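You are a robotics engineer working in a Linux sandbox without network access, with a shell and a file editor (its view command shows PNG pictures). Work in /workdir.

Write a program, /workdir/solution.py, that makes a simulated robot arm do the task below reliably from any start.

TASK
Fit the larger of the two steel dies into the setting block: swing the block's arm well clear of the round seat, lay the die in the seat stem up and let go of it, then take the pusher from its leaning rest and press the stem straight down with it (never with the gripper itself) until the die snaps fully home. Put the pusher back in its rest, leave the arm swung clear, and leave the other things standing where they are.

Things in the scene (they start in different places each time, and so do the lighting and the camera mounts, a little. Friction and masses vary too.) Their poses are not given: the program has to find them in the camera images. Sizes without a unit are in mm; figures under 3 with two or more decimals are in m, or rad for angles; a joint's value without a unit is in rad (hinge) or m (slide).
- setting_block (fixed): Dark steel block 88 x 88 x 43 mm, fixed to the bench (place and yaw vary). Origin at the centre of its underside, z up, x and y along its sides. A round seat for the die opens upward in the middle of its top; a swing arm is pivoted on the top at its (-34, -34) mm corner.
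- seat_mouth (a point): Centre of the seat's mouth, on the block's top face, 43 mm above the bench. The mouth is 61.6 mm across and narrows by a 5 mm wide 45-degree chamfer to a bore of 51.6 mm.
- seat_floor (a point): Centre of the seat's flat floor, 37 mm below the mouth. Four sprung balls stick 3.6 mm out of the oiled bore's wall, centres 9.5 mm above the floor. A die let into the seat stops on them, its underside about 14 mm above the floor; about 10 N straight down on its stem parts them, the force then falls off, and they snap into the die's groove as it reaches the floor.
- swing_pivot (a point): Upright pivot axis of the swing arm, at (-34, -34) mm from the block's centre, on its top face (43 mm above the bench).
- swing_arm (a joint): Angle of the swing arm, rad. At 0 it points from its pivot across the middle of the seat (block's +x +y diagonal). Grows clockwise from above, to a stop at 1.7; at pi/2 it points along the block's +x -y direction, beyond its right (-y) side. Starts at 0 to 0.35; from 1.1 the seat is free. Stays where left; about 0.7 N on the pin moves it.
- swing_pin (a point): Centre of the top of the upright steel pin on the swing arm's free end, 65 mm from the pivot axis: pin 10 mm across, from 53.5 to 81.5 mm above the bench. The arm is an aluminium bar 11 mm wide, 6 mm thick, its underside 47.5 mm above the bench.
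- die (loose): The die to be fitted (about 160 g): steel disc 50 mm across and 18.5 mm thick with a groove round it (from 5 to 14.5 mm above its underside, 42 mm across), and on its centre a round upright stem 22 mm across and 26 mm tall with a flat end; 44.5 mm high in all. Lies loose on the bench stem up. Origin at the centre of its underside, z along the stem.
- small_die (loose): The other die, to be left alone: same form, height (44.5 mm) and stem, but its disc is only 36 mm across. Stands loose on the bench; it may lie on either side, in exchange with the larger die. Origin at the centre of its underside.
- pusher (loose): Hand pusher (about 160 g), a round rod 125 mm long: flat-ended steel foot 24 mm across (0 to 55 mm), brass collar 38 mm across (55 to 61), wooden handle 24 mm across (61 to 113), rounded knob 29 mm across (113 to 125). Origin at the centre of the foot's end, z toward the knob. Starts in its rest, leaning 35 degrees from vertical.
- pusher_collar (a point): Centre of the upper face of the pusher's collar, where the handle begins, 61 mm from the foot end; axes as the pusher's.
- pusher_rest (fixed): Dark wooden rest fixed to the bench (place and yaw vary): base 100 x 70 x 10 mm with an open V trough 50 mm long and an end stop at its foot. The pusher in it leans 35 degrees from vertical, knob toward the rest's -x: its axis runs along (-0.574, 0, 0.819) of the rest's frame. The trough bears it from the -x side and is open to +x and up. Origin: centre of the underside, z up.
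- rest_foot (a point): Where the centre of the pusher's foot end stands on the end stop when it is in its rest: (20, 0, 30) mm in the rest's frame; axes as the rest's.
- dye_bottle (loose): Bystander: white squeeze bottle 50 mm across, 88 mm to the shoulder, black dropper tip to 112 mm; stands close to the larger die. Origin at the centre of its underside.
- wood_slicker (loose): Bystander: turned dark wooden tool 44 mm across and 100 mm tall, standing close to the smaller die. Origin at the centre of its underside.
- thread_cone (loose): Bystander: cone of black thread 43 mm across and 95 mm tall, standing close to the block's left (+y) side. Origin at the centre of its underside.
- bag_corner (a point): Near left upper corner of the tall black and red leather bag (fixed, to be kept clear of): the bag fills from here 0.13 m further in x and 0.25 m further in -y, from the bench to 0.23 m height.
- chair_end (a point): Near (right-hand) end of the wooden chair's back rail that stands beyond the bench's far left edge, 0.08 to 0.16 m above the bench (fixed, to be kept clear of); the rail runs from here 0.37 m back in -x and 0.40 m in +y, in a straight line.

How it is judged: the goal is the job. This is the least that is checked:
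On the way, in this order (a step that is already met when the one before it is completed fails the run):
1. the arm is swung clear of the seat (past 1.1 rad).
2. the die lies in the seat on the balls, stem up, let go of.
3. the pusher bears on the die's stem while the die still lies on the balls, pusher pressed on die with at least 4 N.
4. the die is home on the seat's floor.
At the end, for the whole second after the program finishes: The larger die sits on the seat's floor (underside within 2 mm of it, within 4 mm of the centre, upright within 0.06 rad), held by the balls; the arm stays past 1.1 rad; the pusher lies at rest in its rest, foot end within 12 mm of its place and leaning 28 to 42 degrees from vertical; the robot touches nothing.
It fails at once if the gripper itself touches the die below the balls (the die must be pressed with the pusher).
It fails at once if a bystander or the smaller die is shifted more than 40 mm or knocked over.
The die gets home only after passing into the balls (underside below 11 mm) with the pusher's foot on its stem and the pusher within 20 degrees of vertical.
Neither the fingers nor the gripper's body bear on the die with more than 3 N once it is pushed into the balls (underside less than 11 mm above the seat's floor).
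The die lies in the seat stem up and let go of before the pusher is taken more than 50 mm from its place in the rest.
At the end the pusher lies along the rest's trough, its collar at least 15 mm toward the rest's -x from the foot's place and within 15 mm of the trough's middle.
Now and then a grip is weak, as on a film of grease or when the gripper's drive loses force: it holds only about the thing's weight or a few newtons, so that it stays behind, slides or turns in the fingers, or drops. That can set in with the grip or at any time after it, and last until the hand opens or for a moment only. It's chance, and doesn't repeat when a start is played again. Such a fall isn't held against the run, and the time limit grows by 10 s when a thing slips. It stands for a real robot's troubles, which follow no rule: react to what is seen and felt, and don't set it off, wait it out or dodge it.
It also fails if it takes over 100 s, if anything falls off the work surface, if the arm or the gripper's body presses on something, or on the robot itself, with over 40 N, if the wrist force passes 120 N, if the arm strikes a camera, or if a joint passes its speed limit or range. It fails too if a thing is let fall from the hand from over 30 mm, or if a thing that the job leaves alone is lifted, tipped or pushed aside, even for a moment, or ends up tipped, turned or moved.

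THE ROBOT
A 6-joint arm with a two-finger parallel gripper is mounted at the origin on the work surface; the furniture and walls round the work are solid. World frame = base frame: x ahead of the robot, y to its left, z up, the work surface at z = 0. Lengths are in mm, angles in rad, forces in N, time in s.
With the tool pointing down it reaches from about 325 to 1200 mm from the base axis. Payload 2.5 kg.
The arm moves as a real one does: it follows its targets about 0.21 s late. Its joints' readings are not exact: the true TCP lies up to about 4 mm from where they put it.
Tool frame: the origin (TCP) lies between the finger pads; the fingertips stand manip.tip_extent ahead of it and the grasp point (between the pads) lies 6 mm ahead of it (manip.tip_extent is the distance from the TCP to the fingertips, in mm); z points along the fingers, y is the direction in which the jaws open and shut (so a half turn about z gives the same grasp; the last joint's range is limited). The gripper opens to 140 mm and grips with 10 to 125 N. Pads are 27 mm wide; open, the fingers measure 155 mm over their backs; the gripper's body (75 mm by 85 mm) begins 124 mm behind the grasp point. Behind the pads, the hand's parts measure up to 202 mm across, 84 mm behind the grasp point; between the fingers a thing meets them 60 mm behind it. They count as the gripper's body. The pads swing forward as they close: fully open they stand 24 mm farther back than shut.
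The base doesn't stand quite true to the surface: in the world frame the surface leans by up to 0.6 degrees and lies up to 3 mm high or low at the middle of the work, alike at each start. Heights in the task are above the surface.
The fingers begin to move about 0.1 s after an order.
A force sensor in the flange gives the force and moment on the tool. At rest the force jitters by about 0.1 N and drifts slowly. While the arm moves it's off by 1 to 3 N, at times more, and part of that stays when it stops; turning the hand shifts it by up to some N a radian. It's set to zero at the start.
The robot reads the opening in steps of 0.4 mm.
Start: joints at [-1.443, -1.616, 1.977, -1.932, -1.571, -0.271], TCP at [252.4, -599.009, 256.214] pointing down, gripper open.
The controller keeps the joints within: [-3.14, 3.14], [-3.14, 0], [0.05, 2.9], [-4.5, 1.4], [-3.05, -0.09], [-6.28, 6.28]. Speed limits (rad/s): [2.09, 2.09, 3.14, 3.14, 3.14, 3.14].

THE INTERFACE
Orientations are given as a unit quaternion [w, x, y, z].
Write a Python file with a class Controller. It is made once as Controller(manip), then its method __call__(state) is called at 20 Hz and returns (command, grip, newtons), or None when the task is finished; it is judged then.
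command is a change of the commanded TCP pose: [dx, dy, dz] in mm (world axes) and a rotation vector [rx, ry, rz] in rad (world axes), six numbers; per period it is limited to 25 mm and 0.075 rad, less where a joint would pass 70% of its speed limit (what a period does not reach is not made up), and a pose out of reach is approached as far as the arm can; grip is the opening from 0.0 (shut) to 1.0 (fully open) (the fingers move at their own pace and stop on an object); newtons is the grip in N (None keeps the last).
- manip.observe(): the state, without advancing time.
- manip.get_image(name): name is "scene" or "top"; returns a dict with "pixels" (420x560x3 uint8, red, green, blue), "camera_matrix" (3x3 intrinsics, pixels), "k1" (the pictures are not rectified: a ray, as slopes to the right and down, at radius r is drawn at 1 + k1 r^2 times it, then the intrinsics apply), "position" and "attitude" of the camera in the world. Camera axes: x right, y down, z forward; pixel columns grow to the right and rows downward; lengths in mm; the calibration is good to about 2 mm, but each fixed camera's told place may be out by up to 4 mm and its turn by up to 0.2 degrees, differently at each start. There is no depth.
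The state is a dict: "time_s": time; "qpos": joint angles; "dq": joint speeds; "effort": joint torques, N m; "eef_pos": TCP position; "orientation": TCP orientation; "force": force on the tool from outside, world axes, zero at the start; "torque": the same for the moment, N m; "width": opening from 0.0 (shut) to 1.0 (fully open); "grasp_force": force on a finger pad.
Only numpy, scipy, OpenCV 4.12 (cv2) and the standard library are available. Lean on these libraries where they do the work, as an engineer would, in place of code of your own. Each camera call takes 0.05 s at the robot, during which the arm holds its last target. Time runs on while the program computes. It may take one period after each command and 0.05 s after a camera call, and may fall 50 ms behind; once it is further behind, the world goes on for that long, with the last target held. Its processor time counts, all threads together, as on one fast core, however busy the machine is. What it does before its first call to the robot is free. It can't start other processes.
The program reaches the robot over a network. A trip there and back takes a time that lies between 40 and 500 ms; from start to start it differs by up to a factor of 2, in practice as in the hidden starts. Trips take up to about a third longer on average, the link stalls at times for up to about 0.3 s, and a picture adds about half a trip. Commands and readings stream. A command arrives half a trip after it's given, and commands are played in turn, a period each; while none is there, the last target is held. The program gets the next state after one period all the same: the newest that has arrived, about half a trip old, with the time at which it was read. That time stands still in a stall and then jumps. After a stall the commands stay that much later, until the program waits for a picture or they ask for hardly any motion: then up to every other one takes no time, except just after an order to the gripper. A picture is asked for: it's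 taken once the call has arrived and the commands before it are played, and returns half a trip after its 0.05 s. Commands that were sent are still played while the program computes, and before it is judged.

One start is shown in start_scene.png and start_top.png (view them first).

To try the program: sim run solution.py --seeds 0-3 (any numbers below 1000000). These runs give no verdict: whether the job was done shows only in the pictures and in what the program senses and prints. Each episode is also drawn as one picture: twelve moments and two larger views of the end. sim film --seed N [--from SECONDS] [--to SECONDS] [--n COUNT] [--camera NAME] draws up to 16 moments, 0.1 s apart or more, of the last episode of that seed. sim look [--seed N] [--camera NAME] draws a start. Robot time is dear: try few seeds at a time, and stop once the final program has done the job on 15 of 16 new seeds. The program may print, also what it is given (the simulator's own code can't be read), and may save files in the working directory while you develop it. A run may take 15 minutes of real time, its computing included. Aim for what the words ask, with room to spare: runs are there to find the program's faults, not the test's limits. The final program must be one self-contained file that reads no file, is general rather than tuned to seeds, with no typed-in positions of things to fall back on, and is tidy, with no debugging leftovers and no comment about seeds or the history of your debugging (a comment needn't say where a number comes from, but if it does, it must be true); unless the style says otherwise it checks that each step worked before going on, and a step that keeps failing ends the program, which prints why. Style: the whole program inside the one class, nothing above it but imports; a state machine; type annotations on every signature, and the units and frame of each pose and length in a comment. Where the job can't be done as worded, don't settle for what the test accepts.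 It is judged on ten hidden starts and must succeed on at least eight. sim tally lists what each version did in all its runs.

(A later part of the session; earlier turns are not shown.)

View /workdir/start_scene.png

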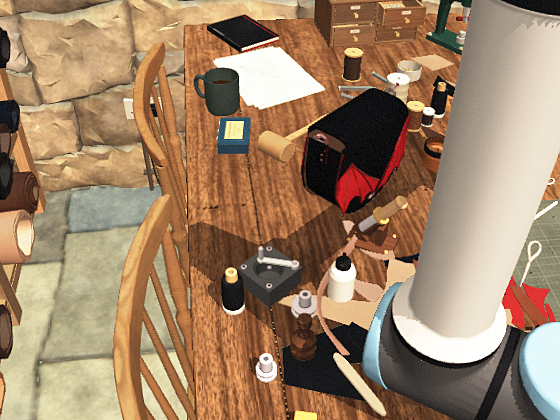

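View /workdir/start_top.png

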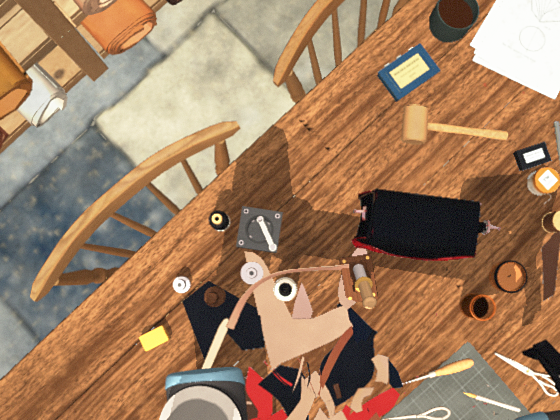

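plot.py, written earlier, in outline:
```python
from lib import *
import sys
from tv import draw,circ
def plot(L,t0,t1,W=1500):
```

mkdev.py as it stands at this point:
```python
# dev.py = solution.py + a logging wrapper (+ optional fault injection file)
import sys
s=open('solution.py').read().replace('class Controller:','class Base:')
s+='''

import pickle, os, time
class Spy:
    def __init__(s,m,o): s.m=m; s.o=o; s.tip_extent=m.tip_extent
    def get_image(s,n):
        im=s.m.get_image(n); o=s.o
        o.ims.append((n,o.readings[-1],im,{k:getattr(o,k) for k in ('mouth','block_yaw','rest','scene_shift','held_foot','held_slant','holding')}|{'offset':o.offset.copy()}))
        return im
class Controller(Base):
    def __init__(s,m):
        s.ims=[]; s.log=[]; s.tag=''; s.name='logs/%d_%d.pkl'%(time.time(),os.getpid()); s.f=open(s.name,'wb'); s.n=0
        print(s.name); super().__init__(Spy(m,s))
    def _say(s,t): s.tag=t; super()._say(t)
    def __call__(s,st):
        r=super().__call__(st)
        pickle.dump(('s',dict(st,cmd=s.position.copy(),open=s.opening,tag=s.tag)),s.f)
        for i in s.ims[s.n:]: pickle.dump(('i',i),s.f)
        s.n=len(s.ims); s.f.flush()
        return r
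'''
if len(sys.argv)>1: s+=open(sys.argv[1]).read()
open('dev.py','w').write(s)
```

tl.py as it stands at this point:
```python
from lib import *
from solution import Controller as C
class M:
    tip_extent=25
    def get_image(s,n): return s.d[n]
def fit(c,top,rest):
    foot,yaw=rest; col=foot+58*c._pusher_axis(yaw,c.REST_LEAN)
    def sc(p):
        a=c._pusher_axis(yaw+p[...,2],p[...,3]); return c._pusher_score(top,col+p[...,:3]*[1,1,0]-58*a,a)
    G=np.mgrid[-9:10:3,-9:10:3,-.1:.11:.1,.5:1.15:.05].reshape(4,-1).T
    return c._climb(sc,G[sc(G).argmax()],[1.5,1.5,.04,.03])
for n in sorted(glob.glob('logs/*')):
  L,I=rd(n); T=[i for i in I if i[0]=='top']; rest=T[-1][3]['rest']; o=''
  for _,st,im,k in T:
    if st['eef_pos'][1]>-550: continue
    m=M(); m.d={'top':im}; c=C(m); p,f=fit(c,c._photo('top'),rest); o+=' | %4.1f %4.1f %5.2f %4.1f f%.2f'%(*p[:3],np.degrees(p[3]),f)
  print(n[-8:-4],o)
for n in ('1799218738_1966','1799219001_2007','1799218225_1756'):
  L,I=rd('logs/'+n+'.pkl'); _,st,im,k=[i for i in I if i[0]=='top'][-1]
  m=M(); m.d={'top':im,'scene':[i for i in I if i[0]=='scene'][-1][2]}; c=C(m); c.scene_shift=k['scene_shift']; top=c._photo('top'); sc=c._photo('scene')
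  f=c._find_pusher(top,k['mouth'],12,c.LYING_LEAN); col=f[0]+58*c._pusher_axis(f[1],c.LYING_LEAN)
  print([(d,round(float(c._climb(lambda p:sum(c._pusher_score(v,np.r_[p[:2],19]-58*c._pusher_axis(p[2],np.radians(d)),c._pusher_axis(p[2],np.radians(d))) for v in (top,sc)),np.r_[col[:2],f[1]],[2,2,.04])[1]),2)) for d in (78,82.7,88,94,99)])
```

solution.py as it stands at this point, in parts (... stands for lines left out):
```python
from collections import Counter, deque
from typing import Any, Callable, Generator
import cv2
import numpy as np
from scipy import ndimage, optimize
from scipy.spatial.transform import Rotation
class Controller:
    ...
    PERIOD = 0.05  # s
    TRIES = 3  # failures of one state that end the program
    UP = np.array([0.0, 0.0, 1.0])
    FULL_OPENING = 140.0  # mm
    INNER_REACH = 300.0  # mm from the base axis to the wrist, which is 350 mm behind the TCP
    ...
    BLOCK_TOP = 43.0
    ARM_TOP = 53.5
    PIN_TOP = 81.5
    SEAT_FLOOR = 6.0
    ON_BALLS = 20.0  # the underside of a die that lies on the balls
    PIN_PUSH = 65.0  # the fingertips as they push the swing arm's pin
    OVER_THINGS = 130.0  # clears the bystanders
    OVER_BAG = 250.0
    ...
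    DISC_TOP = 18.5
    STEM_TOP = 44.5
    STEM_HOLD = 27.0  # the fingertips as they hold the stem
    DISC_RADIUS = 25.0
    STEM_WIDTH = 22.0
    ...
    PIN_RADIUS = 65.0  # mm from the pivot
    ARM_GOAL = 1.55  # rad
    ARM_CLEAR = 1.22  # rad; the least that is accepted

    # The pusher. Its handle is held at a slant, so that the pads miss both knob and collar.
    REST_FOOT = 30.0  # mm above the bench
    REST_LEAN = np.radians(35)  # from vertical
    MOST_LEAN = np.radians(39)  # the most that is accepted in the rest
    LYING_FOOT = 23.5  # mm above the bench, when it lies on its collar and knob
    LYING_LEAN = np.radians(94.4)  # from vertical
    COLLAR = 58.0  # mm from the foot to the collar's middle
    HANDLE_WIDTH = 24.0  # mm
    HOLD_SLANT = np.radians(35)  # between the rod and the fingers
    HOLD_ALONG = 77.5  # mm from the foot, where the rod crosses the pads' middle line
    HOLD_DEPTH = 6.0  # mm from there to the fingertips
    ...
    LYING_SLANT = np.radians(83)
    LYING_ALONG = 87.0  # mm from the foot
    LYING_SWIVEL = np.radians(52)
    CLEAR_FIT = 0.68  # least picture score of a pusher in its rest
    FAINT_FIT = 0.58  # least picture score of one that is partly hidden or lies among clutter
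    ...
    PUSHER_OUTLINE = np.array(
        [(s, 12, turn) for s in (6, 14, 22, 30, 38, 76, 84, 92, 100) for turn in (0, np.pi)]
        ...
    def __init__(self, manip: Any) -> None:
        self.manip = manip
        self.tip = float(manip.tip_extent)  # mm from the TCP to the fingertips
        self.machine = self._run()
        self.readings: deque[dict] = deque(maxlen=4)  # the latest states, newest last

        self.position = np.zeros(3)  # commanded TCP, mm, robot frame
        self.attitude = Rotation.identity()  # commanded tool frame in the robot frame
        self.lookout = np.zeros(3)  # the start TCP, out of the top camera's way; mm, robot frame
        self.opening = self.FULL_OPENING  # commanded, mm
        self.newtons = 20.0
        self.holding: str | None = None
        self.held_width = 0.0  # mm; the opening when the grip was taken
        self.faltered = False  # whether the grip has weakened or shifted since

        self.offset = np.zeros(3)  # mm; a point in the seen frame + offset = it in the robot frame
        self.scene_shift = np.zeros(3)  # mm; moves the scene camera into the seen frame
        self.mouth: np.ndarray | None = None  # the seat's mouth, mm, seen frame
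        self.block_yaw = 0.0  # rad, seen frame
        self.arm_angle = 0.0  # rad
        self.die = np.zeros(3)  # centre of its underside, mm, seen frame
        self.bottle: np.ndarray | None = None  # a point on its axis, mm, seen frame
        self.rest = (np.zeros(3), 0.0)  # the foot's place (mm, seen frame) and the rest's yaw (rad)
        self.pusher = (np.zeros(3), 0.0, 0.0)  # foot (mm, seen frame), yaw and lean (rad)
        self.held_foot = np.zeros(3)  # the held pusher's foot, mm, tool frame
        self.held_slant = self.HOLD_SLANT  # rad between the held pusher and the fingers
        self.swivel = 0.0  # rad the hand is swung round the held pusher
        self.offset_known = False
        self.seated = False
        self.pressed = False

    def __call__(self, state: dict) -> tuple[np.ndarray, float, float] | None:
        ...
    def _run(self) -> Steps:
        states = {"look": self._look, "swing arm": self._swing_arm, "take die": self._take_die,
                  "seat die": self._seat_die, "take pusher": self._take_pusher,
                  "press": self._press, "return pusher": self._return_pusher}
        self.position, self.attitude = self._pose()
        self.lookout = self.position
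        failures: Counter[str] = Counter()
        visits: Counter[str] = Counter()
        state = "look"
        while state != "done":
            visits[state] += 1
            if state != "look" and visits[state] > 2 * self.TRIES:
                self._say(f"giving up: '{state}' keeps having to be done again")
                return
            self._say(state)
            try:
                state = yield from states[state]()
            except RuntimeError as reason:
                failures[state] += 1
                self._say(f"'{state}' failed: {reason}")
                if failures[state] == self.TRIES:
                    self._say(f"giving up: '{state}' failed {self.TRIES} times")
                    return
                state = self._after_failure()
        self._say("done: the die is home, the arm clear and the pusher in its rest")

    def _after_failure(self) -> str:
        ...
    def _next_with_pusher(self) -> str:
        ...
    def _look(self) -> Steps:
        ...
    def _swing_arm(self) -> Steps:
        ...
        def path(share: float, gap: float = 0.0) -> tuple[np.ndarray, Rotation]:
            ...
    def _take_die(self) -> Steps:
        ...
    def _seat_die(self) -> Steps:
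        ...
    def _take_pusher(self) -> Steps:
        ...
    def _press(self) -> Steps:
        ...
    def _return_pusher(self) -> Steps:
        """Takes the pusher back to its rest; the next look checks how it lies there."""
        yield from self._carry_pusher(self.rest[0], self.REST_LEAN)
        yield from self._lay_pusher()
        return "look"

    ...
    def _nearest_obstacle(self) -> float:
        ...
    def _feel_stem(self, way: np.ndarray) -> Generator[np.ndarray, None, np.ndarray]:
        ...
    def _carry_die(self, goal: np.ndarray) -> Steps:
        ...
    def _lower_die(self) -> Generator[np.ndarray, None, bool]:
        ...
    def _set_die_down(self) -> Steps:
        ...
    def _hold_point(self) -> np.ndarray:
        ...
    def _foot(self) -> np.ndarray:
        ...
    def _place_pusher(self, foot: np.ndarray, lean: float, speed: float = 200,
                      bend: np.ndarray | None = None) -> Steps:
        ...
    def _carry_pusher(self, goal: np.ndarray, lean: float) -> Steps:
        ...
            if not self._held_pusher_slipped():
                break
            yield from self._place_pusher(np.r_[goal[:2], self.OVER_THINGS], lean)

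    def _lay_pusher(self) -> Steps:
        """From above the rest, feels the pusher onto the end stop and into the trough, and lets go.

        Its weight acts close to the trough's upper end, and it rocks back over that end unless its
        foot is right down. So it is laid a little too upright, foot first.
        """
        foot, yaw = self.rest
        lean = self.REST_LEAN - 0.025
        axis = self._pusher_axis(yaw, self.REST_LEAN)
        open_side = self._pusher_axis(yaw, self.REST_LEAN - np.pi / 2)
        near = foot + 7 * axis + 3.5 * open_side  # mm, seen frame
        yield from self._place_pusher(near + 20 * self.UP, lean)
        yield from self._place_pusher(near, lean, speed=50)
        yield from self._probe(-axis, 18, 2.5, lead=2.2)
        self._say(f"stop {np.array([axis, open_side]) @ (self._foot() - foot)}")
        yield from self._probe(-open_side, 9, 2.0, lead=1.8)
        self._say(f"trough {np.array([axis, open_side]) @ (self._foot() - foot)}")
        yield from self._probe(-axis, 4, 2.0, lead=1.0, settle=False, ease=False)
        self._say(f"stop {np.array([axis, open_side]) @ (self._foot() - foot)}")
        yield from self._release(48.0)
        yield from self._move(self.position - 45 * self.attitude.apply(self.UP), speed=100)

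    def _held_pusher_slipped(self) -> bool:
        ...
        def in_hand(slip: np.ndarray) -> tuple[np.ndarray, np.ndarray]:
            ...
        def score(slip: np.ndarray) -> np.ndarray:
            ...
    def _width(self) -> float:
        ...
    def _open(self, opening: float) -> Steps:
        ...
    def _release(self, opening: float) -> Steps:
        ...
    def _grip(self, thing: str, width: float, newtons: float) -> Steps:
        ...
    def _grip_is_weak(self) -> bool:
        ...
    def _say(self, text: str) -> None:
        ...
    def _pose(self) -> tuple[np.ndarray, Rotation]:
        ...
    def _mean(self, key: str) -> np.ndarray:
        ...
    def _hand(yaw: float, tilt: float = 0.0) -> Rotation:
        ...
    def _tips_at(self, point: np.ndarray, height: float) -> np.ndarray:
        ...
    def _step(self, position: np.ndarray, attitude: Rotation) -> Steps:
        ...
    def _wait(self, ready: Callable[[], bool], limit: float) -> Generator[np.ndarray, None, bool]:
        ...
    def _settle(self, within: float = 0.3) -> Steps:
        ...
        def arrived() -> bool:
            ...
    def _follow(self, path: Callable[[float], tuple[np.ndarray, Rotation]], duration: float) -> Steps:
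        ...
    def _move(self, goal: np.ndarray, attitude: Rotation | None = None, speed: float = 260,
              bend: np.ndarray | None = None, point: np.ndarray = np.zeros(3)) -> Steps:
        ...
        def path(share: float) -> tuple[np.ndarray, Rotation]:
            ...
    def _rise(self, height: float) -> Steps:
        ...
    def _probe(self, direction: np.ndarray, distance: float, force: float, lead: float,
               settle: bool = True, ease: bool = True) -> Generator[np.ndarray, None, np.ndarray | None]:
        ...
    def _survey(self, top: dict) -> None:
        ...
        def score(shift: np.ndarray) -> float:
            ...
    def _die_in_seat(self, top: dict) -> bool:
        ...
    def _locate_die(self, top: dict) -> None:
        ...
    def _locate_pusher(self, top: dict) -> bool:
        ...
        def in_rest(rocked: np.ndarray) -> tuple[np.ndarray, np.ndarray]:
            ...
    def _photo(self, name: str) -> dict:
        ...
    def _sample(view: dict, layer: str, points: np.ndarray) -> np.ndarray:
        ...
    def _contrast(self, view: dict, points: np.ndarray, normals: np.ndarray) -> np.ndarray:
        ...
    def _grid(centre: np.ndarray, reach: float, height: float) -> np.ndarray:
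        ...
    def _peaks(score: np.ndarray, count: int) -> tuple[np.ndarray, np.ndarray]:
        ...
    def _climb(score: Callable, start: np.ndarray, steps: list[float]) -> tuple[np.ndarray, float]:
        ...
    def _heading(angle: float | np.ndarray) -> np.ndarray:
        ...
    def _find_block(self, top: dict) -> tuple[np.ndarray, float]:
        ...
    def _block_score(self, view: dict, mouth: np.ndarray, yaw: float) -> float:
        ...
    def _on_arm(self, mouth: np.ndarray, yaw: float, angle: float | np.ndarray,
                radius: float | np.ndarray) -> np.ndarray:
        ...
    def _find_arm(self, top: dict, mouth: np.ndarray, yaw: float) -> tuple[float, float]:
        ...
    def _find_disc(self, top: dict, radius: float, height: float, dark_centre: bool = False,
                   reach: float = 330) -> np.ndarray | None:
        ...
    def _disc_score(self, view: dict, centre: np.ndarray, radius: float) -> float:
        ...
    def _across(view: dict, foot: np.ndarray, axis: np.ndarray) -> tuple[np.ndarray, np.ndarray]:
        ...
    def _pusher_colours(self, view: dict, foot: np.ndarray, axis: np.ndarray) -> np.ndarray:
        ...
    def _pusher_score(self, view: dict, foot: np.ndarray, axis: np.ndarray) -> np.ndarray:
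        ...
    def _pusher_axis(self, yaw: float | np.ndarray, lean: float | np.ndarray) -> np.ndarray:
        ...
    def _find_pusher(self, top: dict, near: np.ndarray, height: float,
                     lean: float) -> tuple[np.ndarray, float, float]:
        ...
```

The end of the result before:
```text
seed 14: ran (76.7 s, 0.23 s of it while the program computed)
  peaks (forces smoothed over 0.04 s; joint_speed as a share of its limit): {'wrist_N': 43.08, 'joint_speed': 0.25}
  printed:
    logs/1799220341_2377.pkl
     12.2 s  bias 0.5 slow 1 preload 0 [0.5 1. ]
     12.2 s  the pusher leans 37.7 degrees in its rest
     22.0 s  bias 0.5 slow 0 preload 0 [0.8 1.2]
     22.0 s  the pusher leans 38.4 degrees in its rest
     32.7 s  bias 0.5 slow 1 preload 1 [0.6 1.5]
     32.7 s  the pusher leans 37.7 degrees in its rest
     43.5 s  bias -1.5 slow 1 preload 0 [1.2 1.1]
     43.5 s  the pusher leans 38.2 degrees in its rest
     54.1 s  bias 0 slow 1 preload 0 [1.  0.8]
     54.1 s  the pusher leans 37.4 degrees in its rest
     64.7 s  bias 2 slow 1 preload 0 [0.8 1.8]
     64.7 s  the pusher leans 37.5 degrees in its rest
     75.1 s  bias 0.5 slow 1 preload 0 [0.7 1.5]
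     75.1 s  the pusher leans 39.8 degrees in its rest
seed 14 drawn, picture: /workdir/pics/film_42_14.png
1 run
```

```bash
cd /workdir; cat > tl2.py <<'E'
exec(open('tl.py').read().split('for n in sorted')[0])
import sys
from plot import plot
for n in sorted(glob.glob('logs/*'))[-7:]:
  L,I=rd(n); T=[i for i in I if i[0]=='top']; rest=T[-1][3]['rest']; o=''
  for j,(_,st,im,k) in enumerate(T):
    if st['eef_pos'][1]>-450: continue
    m=M(); m.d={'top':im}; c=C(m); p,f=fit(c,c._photo('top'),rest); o+=' | %4.1f %4.1f %5.2f %4.1f'%(*p[:3],np.degrees(p[3]))
  print(n[-8:-4],rest[1].round(2),o)
Rz=R.from_euler('z',-rest[1])
for l in L: l['force']=Rz.apply(l['force']); l['torque']=Rz.apply(l['torque'])
cv2.imwrite('t.png',np.vstack([plot(L,3.5,11),plot(L,66,73.5)]))
E
python3 tl2.py
```

View /workdir/t.png

```text
2233 0.21  | -0.0  0.2 -0.00 35.7 |  8.7 -8.6 -0.13 65.2 | -0.3  0.4 -0.03 38.6
2254 0.38  | -0.1 -0.1 -0.00 35.2 | -0.2 -0.1 -0.02 36.6
2280 0.25  | -0.0 -0.1  0.01 35.2 | -0.1 -0.2  0.01 36.1
2281 0.2  |  0.1  0.0 -0.00 35.8 | -0.1 -0.2  0.01 36.5
2285 0.15  | -0.0  0.0  0.00 36.1 | -1.1 -0.2 -0.02 39.4 | -1.6 -0.3 -0.01 42.4 | -1.3 -0.1 -0.01 39.6 | -1.4 -0.1 -0.01 40.9
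2286 0.55  | -0.1 -0.2  0.01 34.9 | -1.0 -0.5 -0.05 37.7
2377 0.15  | -0.0  0.0  0.00 36.1 | -0.7 -0.5  0.03 37.7 | -0.4 -0.1 -0.00 38.4 | -0.7 -0.4  0.02 37.7 | -1.1 -0.6  0.03 38.2 | -0.7 -0.3  0.02 37.4 | -0.7 -0.4  0.02 37.5 | -0.8 -0.4  0.01 39.8
```

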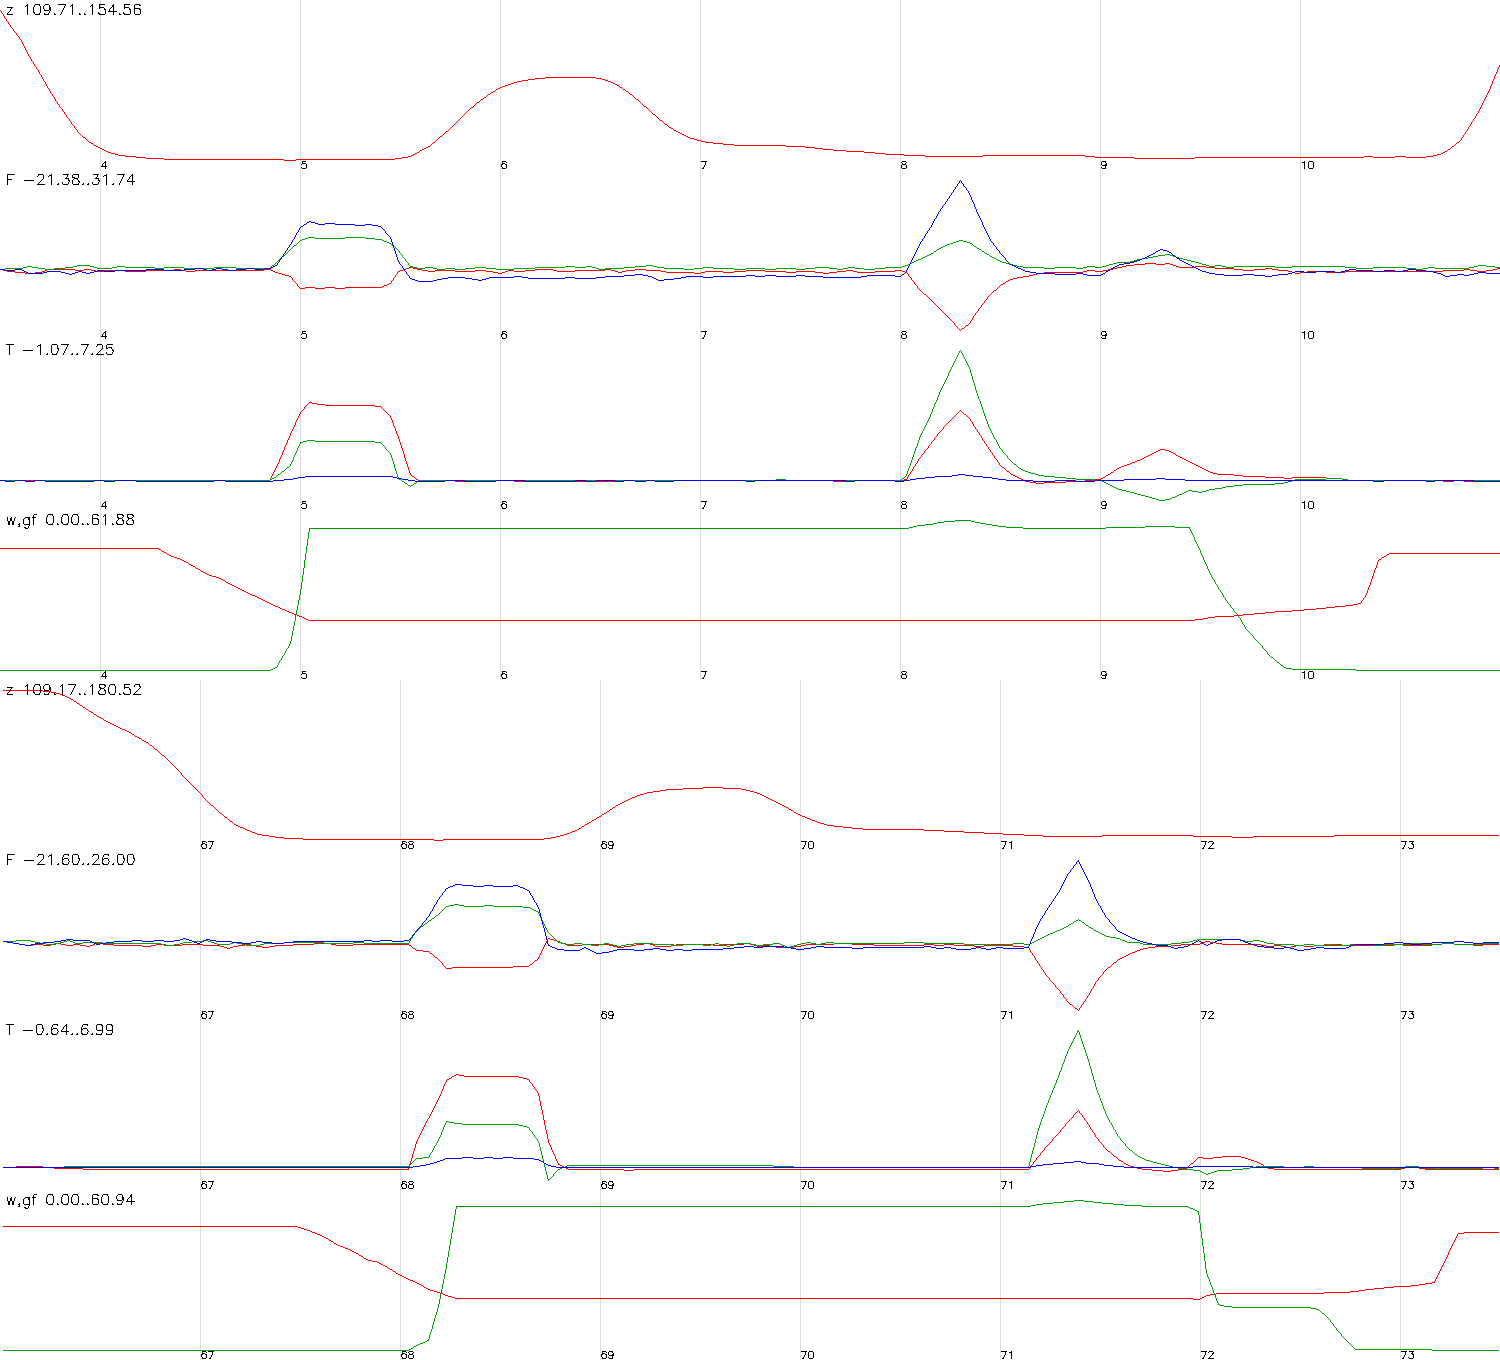

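```bash
cd /workdir; python3 - <<'E'
exec(open('ed.py').read())
between("        Its weight acts close","        yield from self._move(self.position - 45",'''        Its weight acts close to the trough's upper end, and the least fall rocks it back over that
        end. So it must bear on both before the fingers open, and they open slowly.
        """
        foot, yaw = self.rest
        axis = self._pusher_axis(yaw, self.REST_LEAN)
        open_side = self._pusher_axis(yaw, self.REST_LEAN - np.pi / 2)
        near = foot + 5 * axis + 3 * open_side  # mm, seen frame
        yield from self._place_pusher(near + 20 * self.UP, self.REST_LEAN)
        yield from self._place_pusher(near, self.REST_LEAN, speed=40)
        yield from self._probe(-axis, 16, 2.5, lead=1.5)
        yield from self._wait(lambda: np.linalg.norm(self._mean("force") - self.tare) < 2, 1.0)
        yield from self._probe(-open_side, 9, 2.5, lead=1.5, settle=False)
        self._say(f"trough {np.array([axis, open_side]) @ (self._foot() - foot)}")
        self.holding = None
        for self.opening in np.linspace(self._width(), self.HANDLE_WIDTH + 3, 16):
            yield from self._step(self.position, self.attitude)
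        yield from self._open(48.0)
''')
rep("        for self.opening in np.linspace(self._width(), self.HANDLE_WIDTH + 3, 16):\n","        for opening in np.linspace(self._width(), self.HANDLE_WIDTH + 3, 16):\n            self.opening = opening\n")
rep("MOST_LEAN = np.radians(39)","MOST_LEAN = np.radians(40)")
rep('''        yield from self._carry_pusher(self.rest[0], self.REST_LEAN)
''','''        if np.linalg.norm((self._foot() - self.rest[0])[:2]) > 30:
            yield from self._carry_pusher(self.rest[0], self.REST_LEAN)
''')
rep("visits[state] > 2 * self.TRIES:","visits[state] > self.TRIES + 1:")
rep("        self.holding: str | None = None\n","        self.tare = np.zeros(3)  # the force read without contact, N, robot frame\n        self.holding: str | None = None\n")
save()
E
python3 mkdev.py; sim run dev.py --seeds 14-21 > d.out;  cat d.out | grep -v -E "s  (swing arm|take die|seat die|look|press|take pusher|return pusher)$|drawn|printed"
```

```text
seed 14: ran (65.93 s, 0.8 s of it while the program computed)
  peaks (forces smoothed over 0.04 s; joint_speed as a share of its limit): {'wrist_N': 35.26, 'joint_speed': 0.51}
    logs/1799220512_2442.pkl
     12.5 s  the swing arm stands at 1.40 rad
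     23.2 s  robot frame minus seen frame: [ 0.6 -6.2 -2.7] mm
     36.2 s  the die stops 0.5 mm off the balls' height, after giving way by [-0.3 -1.2] mm
     43.2 s  in hand [ 2.03 -1.52  0.62] fit 0.69 foot moved [0.6 0.  2.1]
     46.6 s  in hand [ 2.33 -3.22  0.64] fit 0.74 foot moved [0.6 0.  2.5]
     52.0 s  met the stem 66.7 mm above the bench and pressed 13.9 mm
     55.2 s  in hand [ 2.09 -2.46  0.62] fit 0.72 foot moved [0.  0.  2.6]
     60.0 s  trough [0.42966757 0.63864011]
     64.3 s  the pusher leans 37.5 degrees in its rest
     64.3 s  done: the die is home, the arm clear and the pusher in its rest
seed 15: ran (64.43 s, 0.68 s of it while the program computed)
  peaks (forces smoothed over 0.04 s; joint_speed as a share of its limit): {'wrist_N': 36.21, 'joint_speed': 0.54}
    logs/1799220512_2443.pkl
     12.9 s  the swing arm stands at 1.44 rad
     22.5 s  robot frame minus seen frame: [ 0.8 -4.2 -2.9] mm
     35.0 s  the die stops -0.4 mm off the balls' height, after giving way by [-0.7 -1. ] mm
     42.4 s  in hand [ 2.03 -1.35  0.61] fit 0.67 foot moved [0.2 0.  2.3]
     45.7 s  in hand [ 2.7  -3.5   0.64] fit 0.79 foot moved [0.4 0.  3.1]
     50.7 s  met the stem 66.9 mm above the bench and pressed 14.0 mm
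     53.9 s  in hand [ 2.37 -2.61  0.64] fit 0.77 foot moved [1.2 0.  2.1]
     58.7 s  trough [0.34933861 0.27526107]
     62.9 s  the pusher leans 35.1 degrees in its rest
     62.9 s  done: the die is home, the arm clear and the pusher in its rest
seed 16: ran (66.36 s, 1.27 s of it while the program computed)
  peaks (forces smoothed over 0.04 s; joint_speed as a share of its limit): {'wrist_N': 35.79, 'joint_speed': 0.5}
    logs/1799220513_2445.pkl
     12.8 s  the swing arm stands at 1.54 rad
     22.6 s  robot frame minus seen frame: [ 0.1  1.5 -2.8] mm
     36.8 s  the die stops 0.8 mm off the balls' height, after giving way by [ 0.2 -0. ] mm
     44.3 s  in hand [ 2.06 -2.89  0.63] fit 0.79 foot moved [ 0.1 -0.   2.5]
     47.5 s  in hand [ 3.65 -2.98  0.63] fit 0.69 foot moved [ 1.2 -0.   3.7]
     52.7 s  met the stem 66.7 mm above the bench and pressed 13.8 mm
     55.7 s  in hand [ 2.83 -3.21  0.63] fit 0.91 foot moved [ 0.3 -0.   3.3]
     60.5 s  trough [ 0.51253257 -0.07834833]
     64.7 s  the pusher leans 35.0 degrees in its rest
     64.7 s  done: the die is home, the arm clear and the pusher in its rest
seed 17: ran (61.41 s, 1.16 s of it while the program computed)
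  peaks (forces smoothed over 0.04 s; joint_speed as a share of its limit): {'wrist_N': 34.57, 'joint_speed': 0.49}
    logs/1799220513_2447.pkl
     12.7 s  the swing arm stands at 1.44 rad
     21.9 s  robot frame minus seen frame: [ 1.8 -3.5 -2.8] mm
     32.7 s  the die stops 0.8 mm off the balls' height, after giving way by [0. 0.] mm
     39.5 s  in hand [ 2.46 -2.48  0.65] fit 0.76 foot moved [2.1 0.  1.6]
     42.7 s  in hand [ 4.51 -2.96  0.62] fit 0.63 foot moved [0.9 0.  4.9]
     47.9 s  met the stem 66.9 mm above the bench and pressed 13.8 mm
     50.9 s  in hand [ 2.94 -3.21  0.66] fit 0.82 foot moved [2.3 0.  2. ]
     55.5 s  trough [ 0.57126718 -0.17367043]
     59.9 s  the pusher leans 35.2 degrees in its rest
     59.9 s  done: the die is home, the arm clear and the pusher in its rest
seed 18: ran (59.88 s, 0.62 s of it while the program computed)
  peaks (forces smoothed over 0.04 s; joint_speed as a share of its limit): {'wrist_N': 34.4, 'joint_speed': 0.55}
    logs/1799220640_2477.pkl
     11.8 s  the swing arm stands at 1.38 rad
     21.2 s  robot frame minus seen frame: [-2.6 -6.  -2.8] mm
     32.4 s  the die stops 0.9 mm off the balls' height, after giving way by [ 0.7 -0.9] mm
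     39.1 s  in hand [ 2.57 -2.18  0.61] fit 0.61 foot moved [-0.1 -0.   3.2]
     42.1 s  in hand [ 3.02 -4.28  0.64] fit 0.62 foot moved [-0.  -0.   3.8]
     47.0 s  met the stem 66.0 mm above the bench and pressed 13.8 mm
     50.0 s  in hand [ 2.6  -3.14  0.63] fit 0.67 foot moved [ 0.  -0.   3.2]
     54.3 s  trough [ 0.42913208 -0.22966   ]
     58.4 s  the pusher leans 35.0 degrees in its rest
     58.4 s  done: the die is home, the arm clear and the pusher in its rest
seed 19: ran (85.71 s, 0.68 s of it while the program computed)
  peaks (forces smoothed over 0.04 s; joint_speed as a share of its limit): {'wrist_N': 37.41, 'joint_speed': 0.48}
    logs/1799220640_2480.pkl
     12.1 s  the swing arm stands at 1.38 rad
     22.1 s  robot frame minus seen frame: [-3.  -7.1 -2.6] mm
     25.2 s  'take die' failed: the die did not sit firmly in the fingers
     37.2 s  'take die' failed: the die did not sit firmly in the fingers
     55.7 s  the die stops 0.6 mm off the balls' height, after giving way by [0. 0.] mm
     64.0 s  in hand [ 0.45 -1.24  0.62] fit 0.68 foot moved [0.1 0.  0.5]
     67.1 s  in hand [ 3.51 -3.09  0.64] fit 0.76 foot moved [1.2 0.  3.5]
     72.4 s  met the stem 66.4 mm above the bench and pressed 13.8 mm
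     75.4 s  in hand [ 0.71 -1.05  0.62] fit 0.75 foot moved [-0.1  0.   1. ]
     80.0 s  trough [ 0.41834797 -0.18750895]
     84.2 s  the pusher leans 35.2 degrees in its rest
     84.2 s  done: the die is home, the arm clear and the pusher in its rest
seed 20: ran (2.26 s, 0.38 s of it while the program computed)
  peaks (forces smoothed over 0.04 s; joint_speed as a share of its limit): {'wrist_N': 0.03, 'joint_speed': 0.0}
    logs/1799220645_2493.pkl
      0.0 s  'look' failed: the pusher is not to be seen in its rest
      0.0 s  'look' failed: the pusher is not to be seen in its rest
      0.0 s  'look' failed: the pusher is not to be seen in its rest
      0.0 s  giving up: 'look' failed 3 times
seed 21: ran (63.64 s, 1.1 s of it while the program computed)
  peaks (forces smoothed over 0.04 s; joint_speed as a share of its limit): {'wrist_N': 36.93, 'joint_speed': 0.37}
    logs/1799220656_2502.pkl
     13.0 s  the swing arm stands at 1.40 rad
     22.0 s  robot frame minus seen frame: [-3.1 -6.4 -2.6] mm
     34.0 s  the die stops -0.3 mm off the balls' height, after giving way by [0. 0.] mm
     41.1 s  in hand [ 1.9  -1.68  0.63] fit 0.84 foot moved [0.7 0.  1.9]
     44.3 s  in hand [ 1.87 -1.98  0.64] fit 0.80 foot moved [1.3 0.  1.4]
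     49.8 s  met the stem 66.0 mm above the bench and pressed 13.7 mm
     52.9 s  in hand [ 1.55 -2.36  0.63] fit 0.91 foot moved [0.5 0.  1.6]
     57.8 s  trough [ 0.42249726 -0.11143087]
     62.0 s  the pusher leans 35.1 degrees in its rest
     62.0 s  done: the die is home, the arm clear and the pusher in its rest
8 run
```

```bash
cd /workdir; cat > tl3.py <<'E'
exec(open('tl.py').read().split('def fit')[0])
L,I=rd('logs/1799220645_2493.pkl'); im=I[0][2]
m=M(); m.d={'top':im}; c=C(m); top=c._photo('top'); mouth,_=c._find_block(top); print(mouth,c._find_pusher(top,mouth,30,c.REST_LEAN))
cv2.imwrite('t.png',cv2.resize(np.hstack([im['pixels'][...,::-1],cv2.cvtColor((top['brass']*255).astype('u1'),8)]),None,fx=1.7,fy=1.7))
L,I=rd('logs/1799220640_2480.pkl'); show(L,23,24.4,2); print(); show(L,34.5,36.2,2)
E
python3 tl3.py
```

View /workdir/t.png

```text
[ 545.49 -102.8    43.  ] (array([ 854.46, -381.43,   30.  ]), np.float64(-3.242820457421277), np.float64(0.514920711517334))
23.01 [445.18 -52.91  49.43] [ 0.   -0.01  0.01] [-1.1  0.3 -0.4] [-15  -9  10] 20.0 30.0 0.0 robot frame mi
23.10 [445.19 -52.92  49.43] [-0.   -0.01  0.  ] [-0.8  0.3 -0.5] [-15 -12   8] 0.0 26.2 0.0 robot frame mi
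23.21 [445.18 -52.92  49.43] [ 0.   -0.01  0.01] [ 0.1  0.6 -0.3] [ 119 -171   12] 0.0 22.0 0.2 robot frame mi
23.31 [445.46 -53.05  49.67] [-0.27  0.13 -0.24] [-1.7  1.1  4.6] [295 266  17] 0.0 19.0 39.3 robot frame mi
23.40 [445.43 -53.02  49.65] [-0.24  0.1  -0.21] [-1.5  0.9  4.1] [174 200  10] 0.0 19.0 39.3 robot frame mi
23.51 [445.42 -53.02  49.65] [-0.23  0.1   2.14] [-1.4  0.6  3.9] [186 192  14] 0.0 19.0 39.3 robot frame mi
23.61 [445.44 -53.04  49.66] [-0.26  0.12  7.28] [-1.4  0.8  3.7] [185 201  14] 0.0 19.0 39.3 robot frame mi
23.71 [445.23 -52.92  49.76] [-0.04 -0.   12.33] [-0.2  0.4 -2.9] [-5  8  9] 0.0 19.0 38.8 robot frame mi
23.81 [445.02 -52.83  51.31] [ 0.17 -0.1  13.13] [-0.  -0.3 -2.3] [  75 -188    4] 0.0 20.5 15.4 robot frame mi
23.90 [445.04 -52.84  54.46] [ 0.15 -0.08  9.98] [ 0.2  0.6 -2.3] [-38  34  -1] 0.0 20.5 13.5 robot frame mi
24.01 [445.13 -52.89  58.92] [ 0.06 -0.04  5.52] [-0.7  0.5 -1.8] [-54  37   0] 0.0 20.5 10.9 robot frame mi
24.11 [445.21 -52.95  61.89] [-0.02  0.03  2.55] [-0.5 -0.  -1.9] [-54  44   2] 0.0 20.5 9.8 robot frame mi
24.21 [445.17 -52.91  63.32] [ 0.01 -0.01  1.12] [-0.1  0.9 -2.2] [-23 -32   0] 0.0 19.8 13.7 robot frame mi
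24.31 [445.17 -52.91  63.96] [ 0.01 -0.02  0.48] [-0.   0.7 -2. ] [-12 -49  -1] 0.0 19.8 13.7 robot frame mi

34.50 [444.82 -52.59  49.83] [ 0.05 -0.04 12.26] [ 1.2  0.1 -0.7] [-23 -94  -9] 0.0 21.7 4.8 take die
34.60 [444.79 -52.55  51.83] [ 0.08 -0.07 12.61] [ 1.4  0.  -1.1] [-35 -92 -14] 0.0 21.7 4.5 take die
34.69 [444.81 -52.59  55.21] [ 0.06 -0.03  9.23] [ 0.1 -0.8 -1.1] [  0  77 -11] 0.0 21.7 3.9 take die
34.80 [444.86 -52.61  59.56] [ 0.01 -0.01  4.88] [ 0.5 -0.5 -0.9] [  5 111 -13] 0.0 21.7 3.2 take die
34.90 [444.91 -52.64  62.23] [-0.04  0.02  2.21] [ 0.8  0.2 -1.4] [ -3 107  -5] 0.0 21.3 4.7 take die
35.00 [444.89 -52.63  63.49] [-0.02  0.01  0.95] [ 0.6 -0.1 -1. ] [-19   3  -7] 0.0 20.9 4.7 take die
35.10 [444.89 -52.61  64.03] [-0.01 -0.01  0.4 ] [ 0.6 -1.1 -0.8] [-28 -54 -21] 0.0 20.9 4.7 take die
35.20 [444.9  -52.61  64.28] [-0.03 -0.01 -1.04] [ 1.1 -0.2 -0.8] [-40 -90 -20] 0.0 20.9 4.7 take die
35.30 [444.88 -52.59  64.35] [-0.01 -0.03 -2.31] [ 1.1 -0.6 -1. ] [-33 -77  -8] 0.0 20.9 4.7 take die
35.40 [444.91 -52.62  64.16] [-0.04 -0.01 -3.  ] [ 0.5 -0.2  0.4] [  9 110 -22] 0.0 20.9 4.9 take die
35.50 [444.89 -52.65  63.43] [-0.02  0.03 -3.  ] [ 0.1 -0.7  0.6] [ 10  83 -20] 0.0 20.9 5.6 take die
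35.60 [444.91 -52.63  62.5 ] [-0.04  0.01 -3.  ] [ 0.8 -0.6  0.3] [  2  62 -11] 0.0 20.9 6.4 take die
35.69 [444.89 -52.62  61.7 ] [-0.02 -0.   -3.  ] [ 1.2 -0.4  0. ] [ -1  51 -23] 0.0 21.3 5.2 take die
35.80 [444.92 -52.63  60.8 ] [-0.04  0.01 -3.  ] [ 0.8 -0.6 -0.2] [ -8  50 -10] 0.0 21.3 4.8 take die
35.89 [444.91 -52.63  60.02] [-0.04  0.01 -3.  ] [ 1.  -0.5 -0. ] [-11  33 -15] 0.0 21.3 4.8 take die
36.00 [444.9  -52.62  59.06] [-0.03  0.   -3.  ] [ 1.1 -0.2  0.5] [ -9  37 -15] 0.0 21.3 4.8 take die
36.10 [444.9  -52.64  58.22] [-0.03  0.02 -3.  ] [0.6 0.1 0.4] [-2 19 -9] 0.0 21.3 4.8 take die
36.20 [444.91 -52.63  57.38] [-0.04  0.01 -3.  ] [ 1.  -0.1  0.2] [ -9  23 -10] 0.0 21.3 4.8 take die
```

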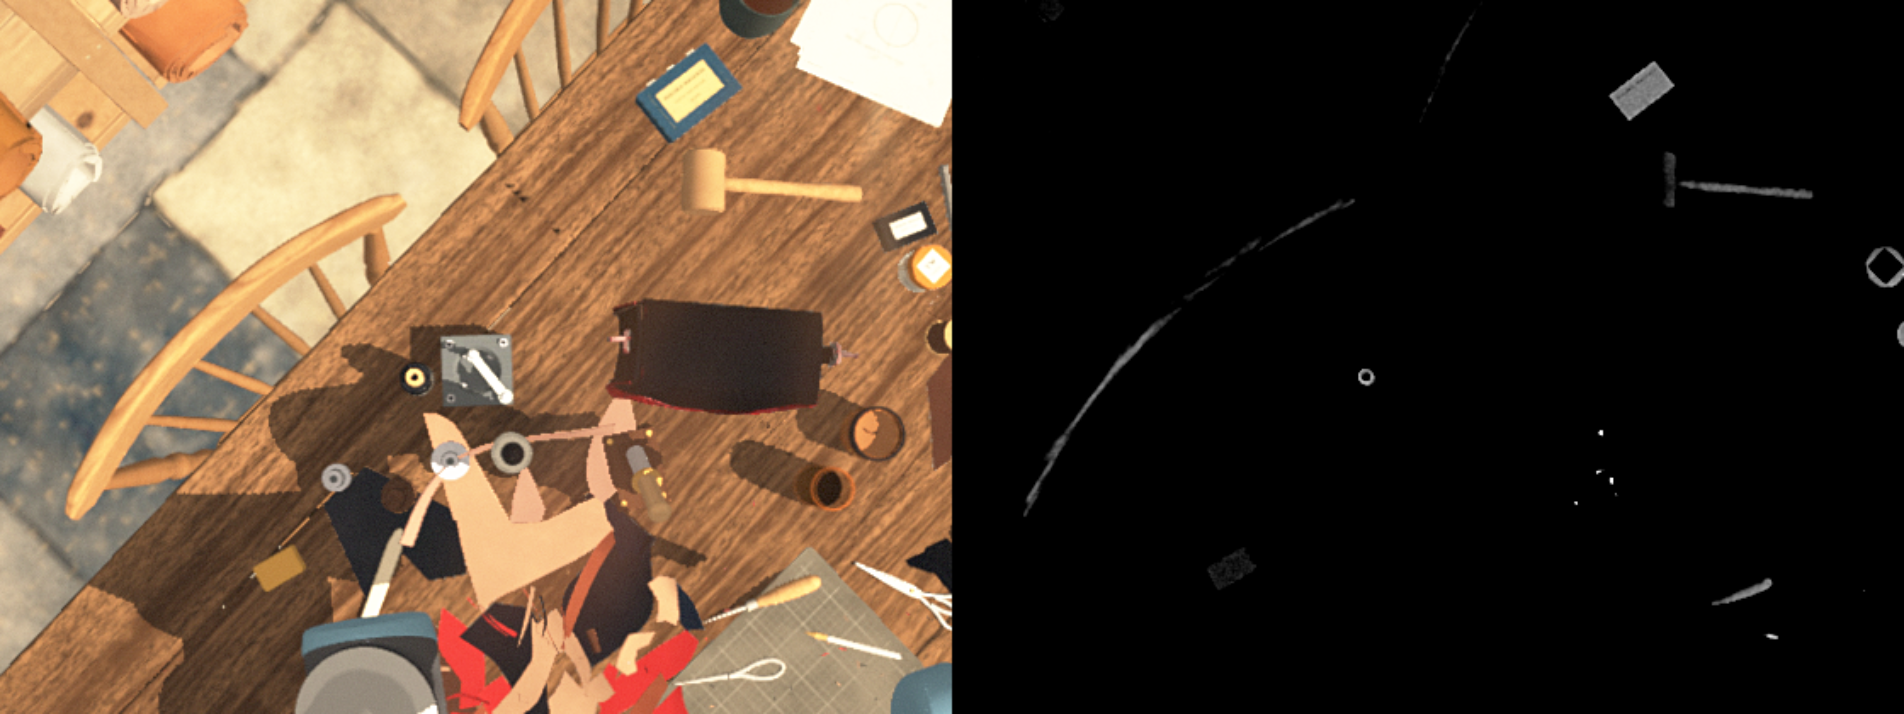

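```bash
cd /workdir; mkdir -p looks; time (for i in $(seq 100 199); do f=$(sim look --seed $i --camera top | sed 's/picture: //'); mv $f looks/$i.png || break; done); ls looks | wc -l; python3 -c "
import cv2,glob,numpy as np
F=sorted(glob.glob('looks/*.png')); I=[cv2.imread(f) for f in F]; print(I[0].shape)
T=[i[170:330,160:420] for i in I]
for t,f in zip(T,F): cv2.putText(t,f[6:9],(2,12),0,.45,(0,255,0))
T+= [T[0]*0]*4
cv2.imwrite('t.png',np.vstack([np.hstack(T[i:i+8]) for i in range(0,104,8)]))"
```

View /workdir/t.png

```text
100
(420, 560, 3)

real	8m29.932s
user	0m4.898s
sys	0m1.640s
```

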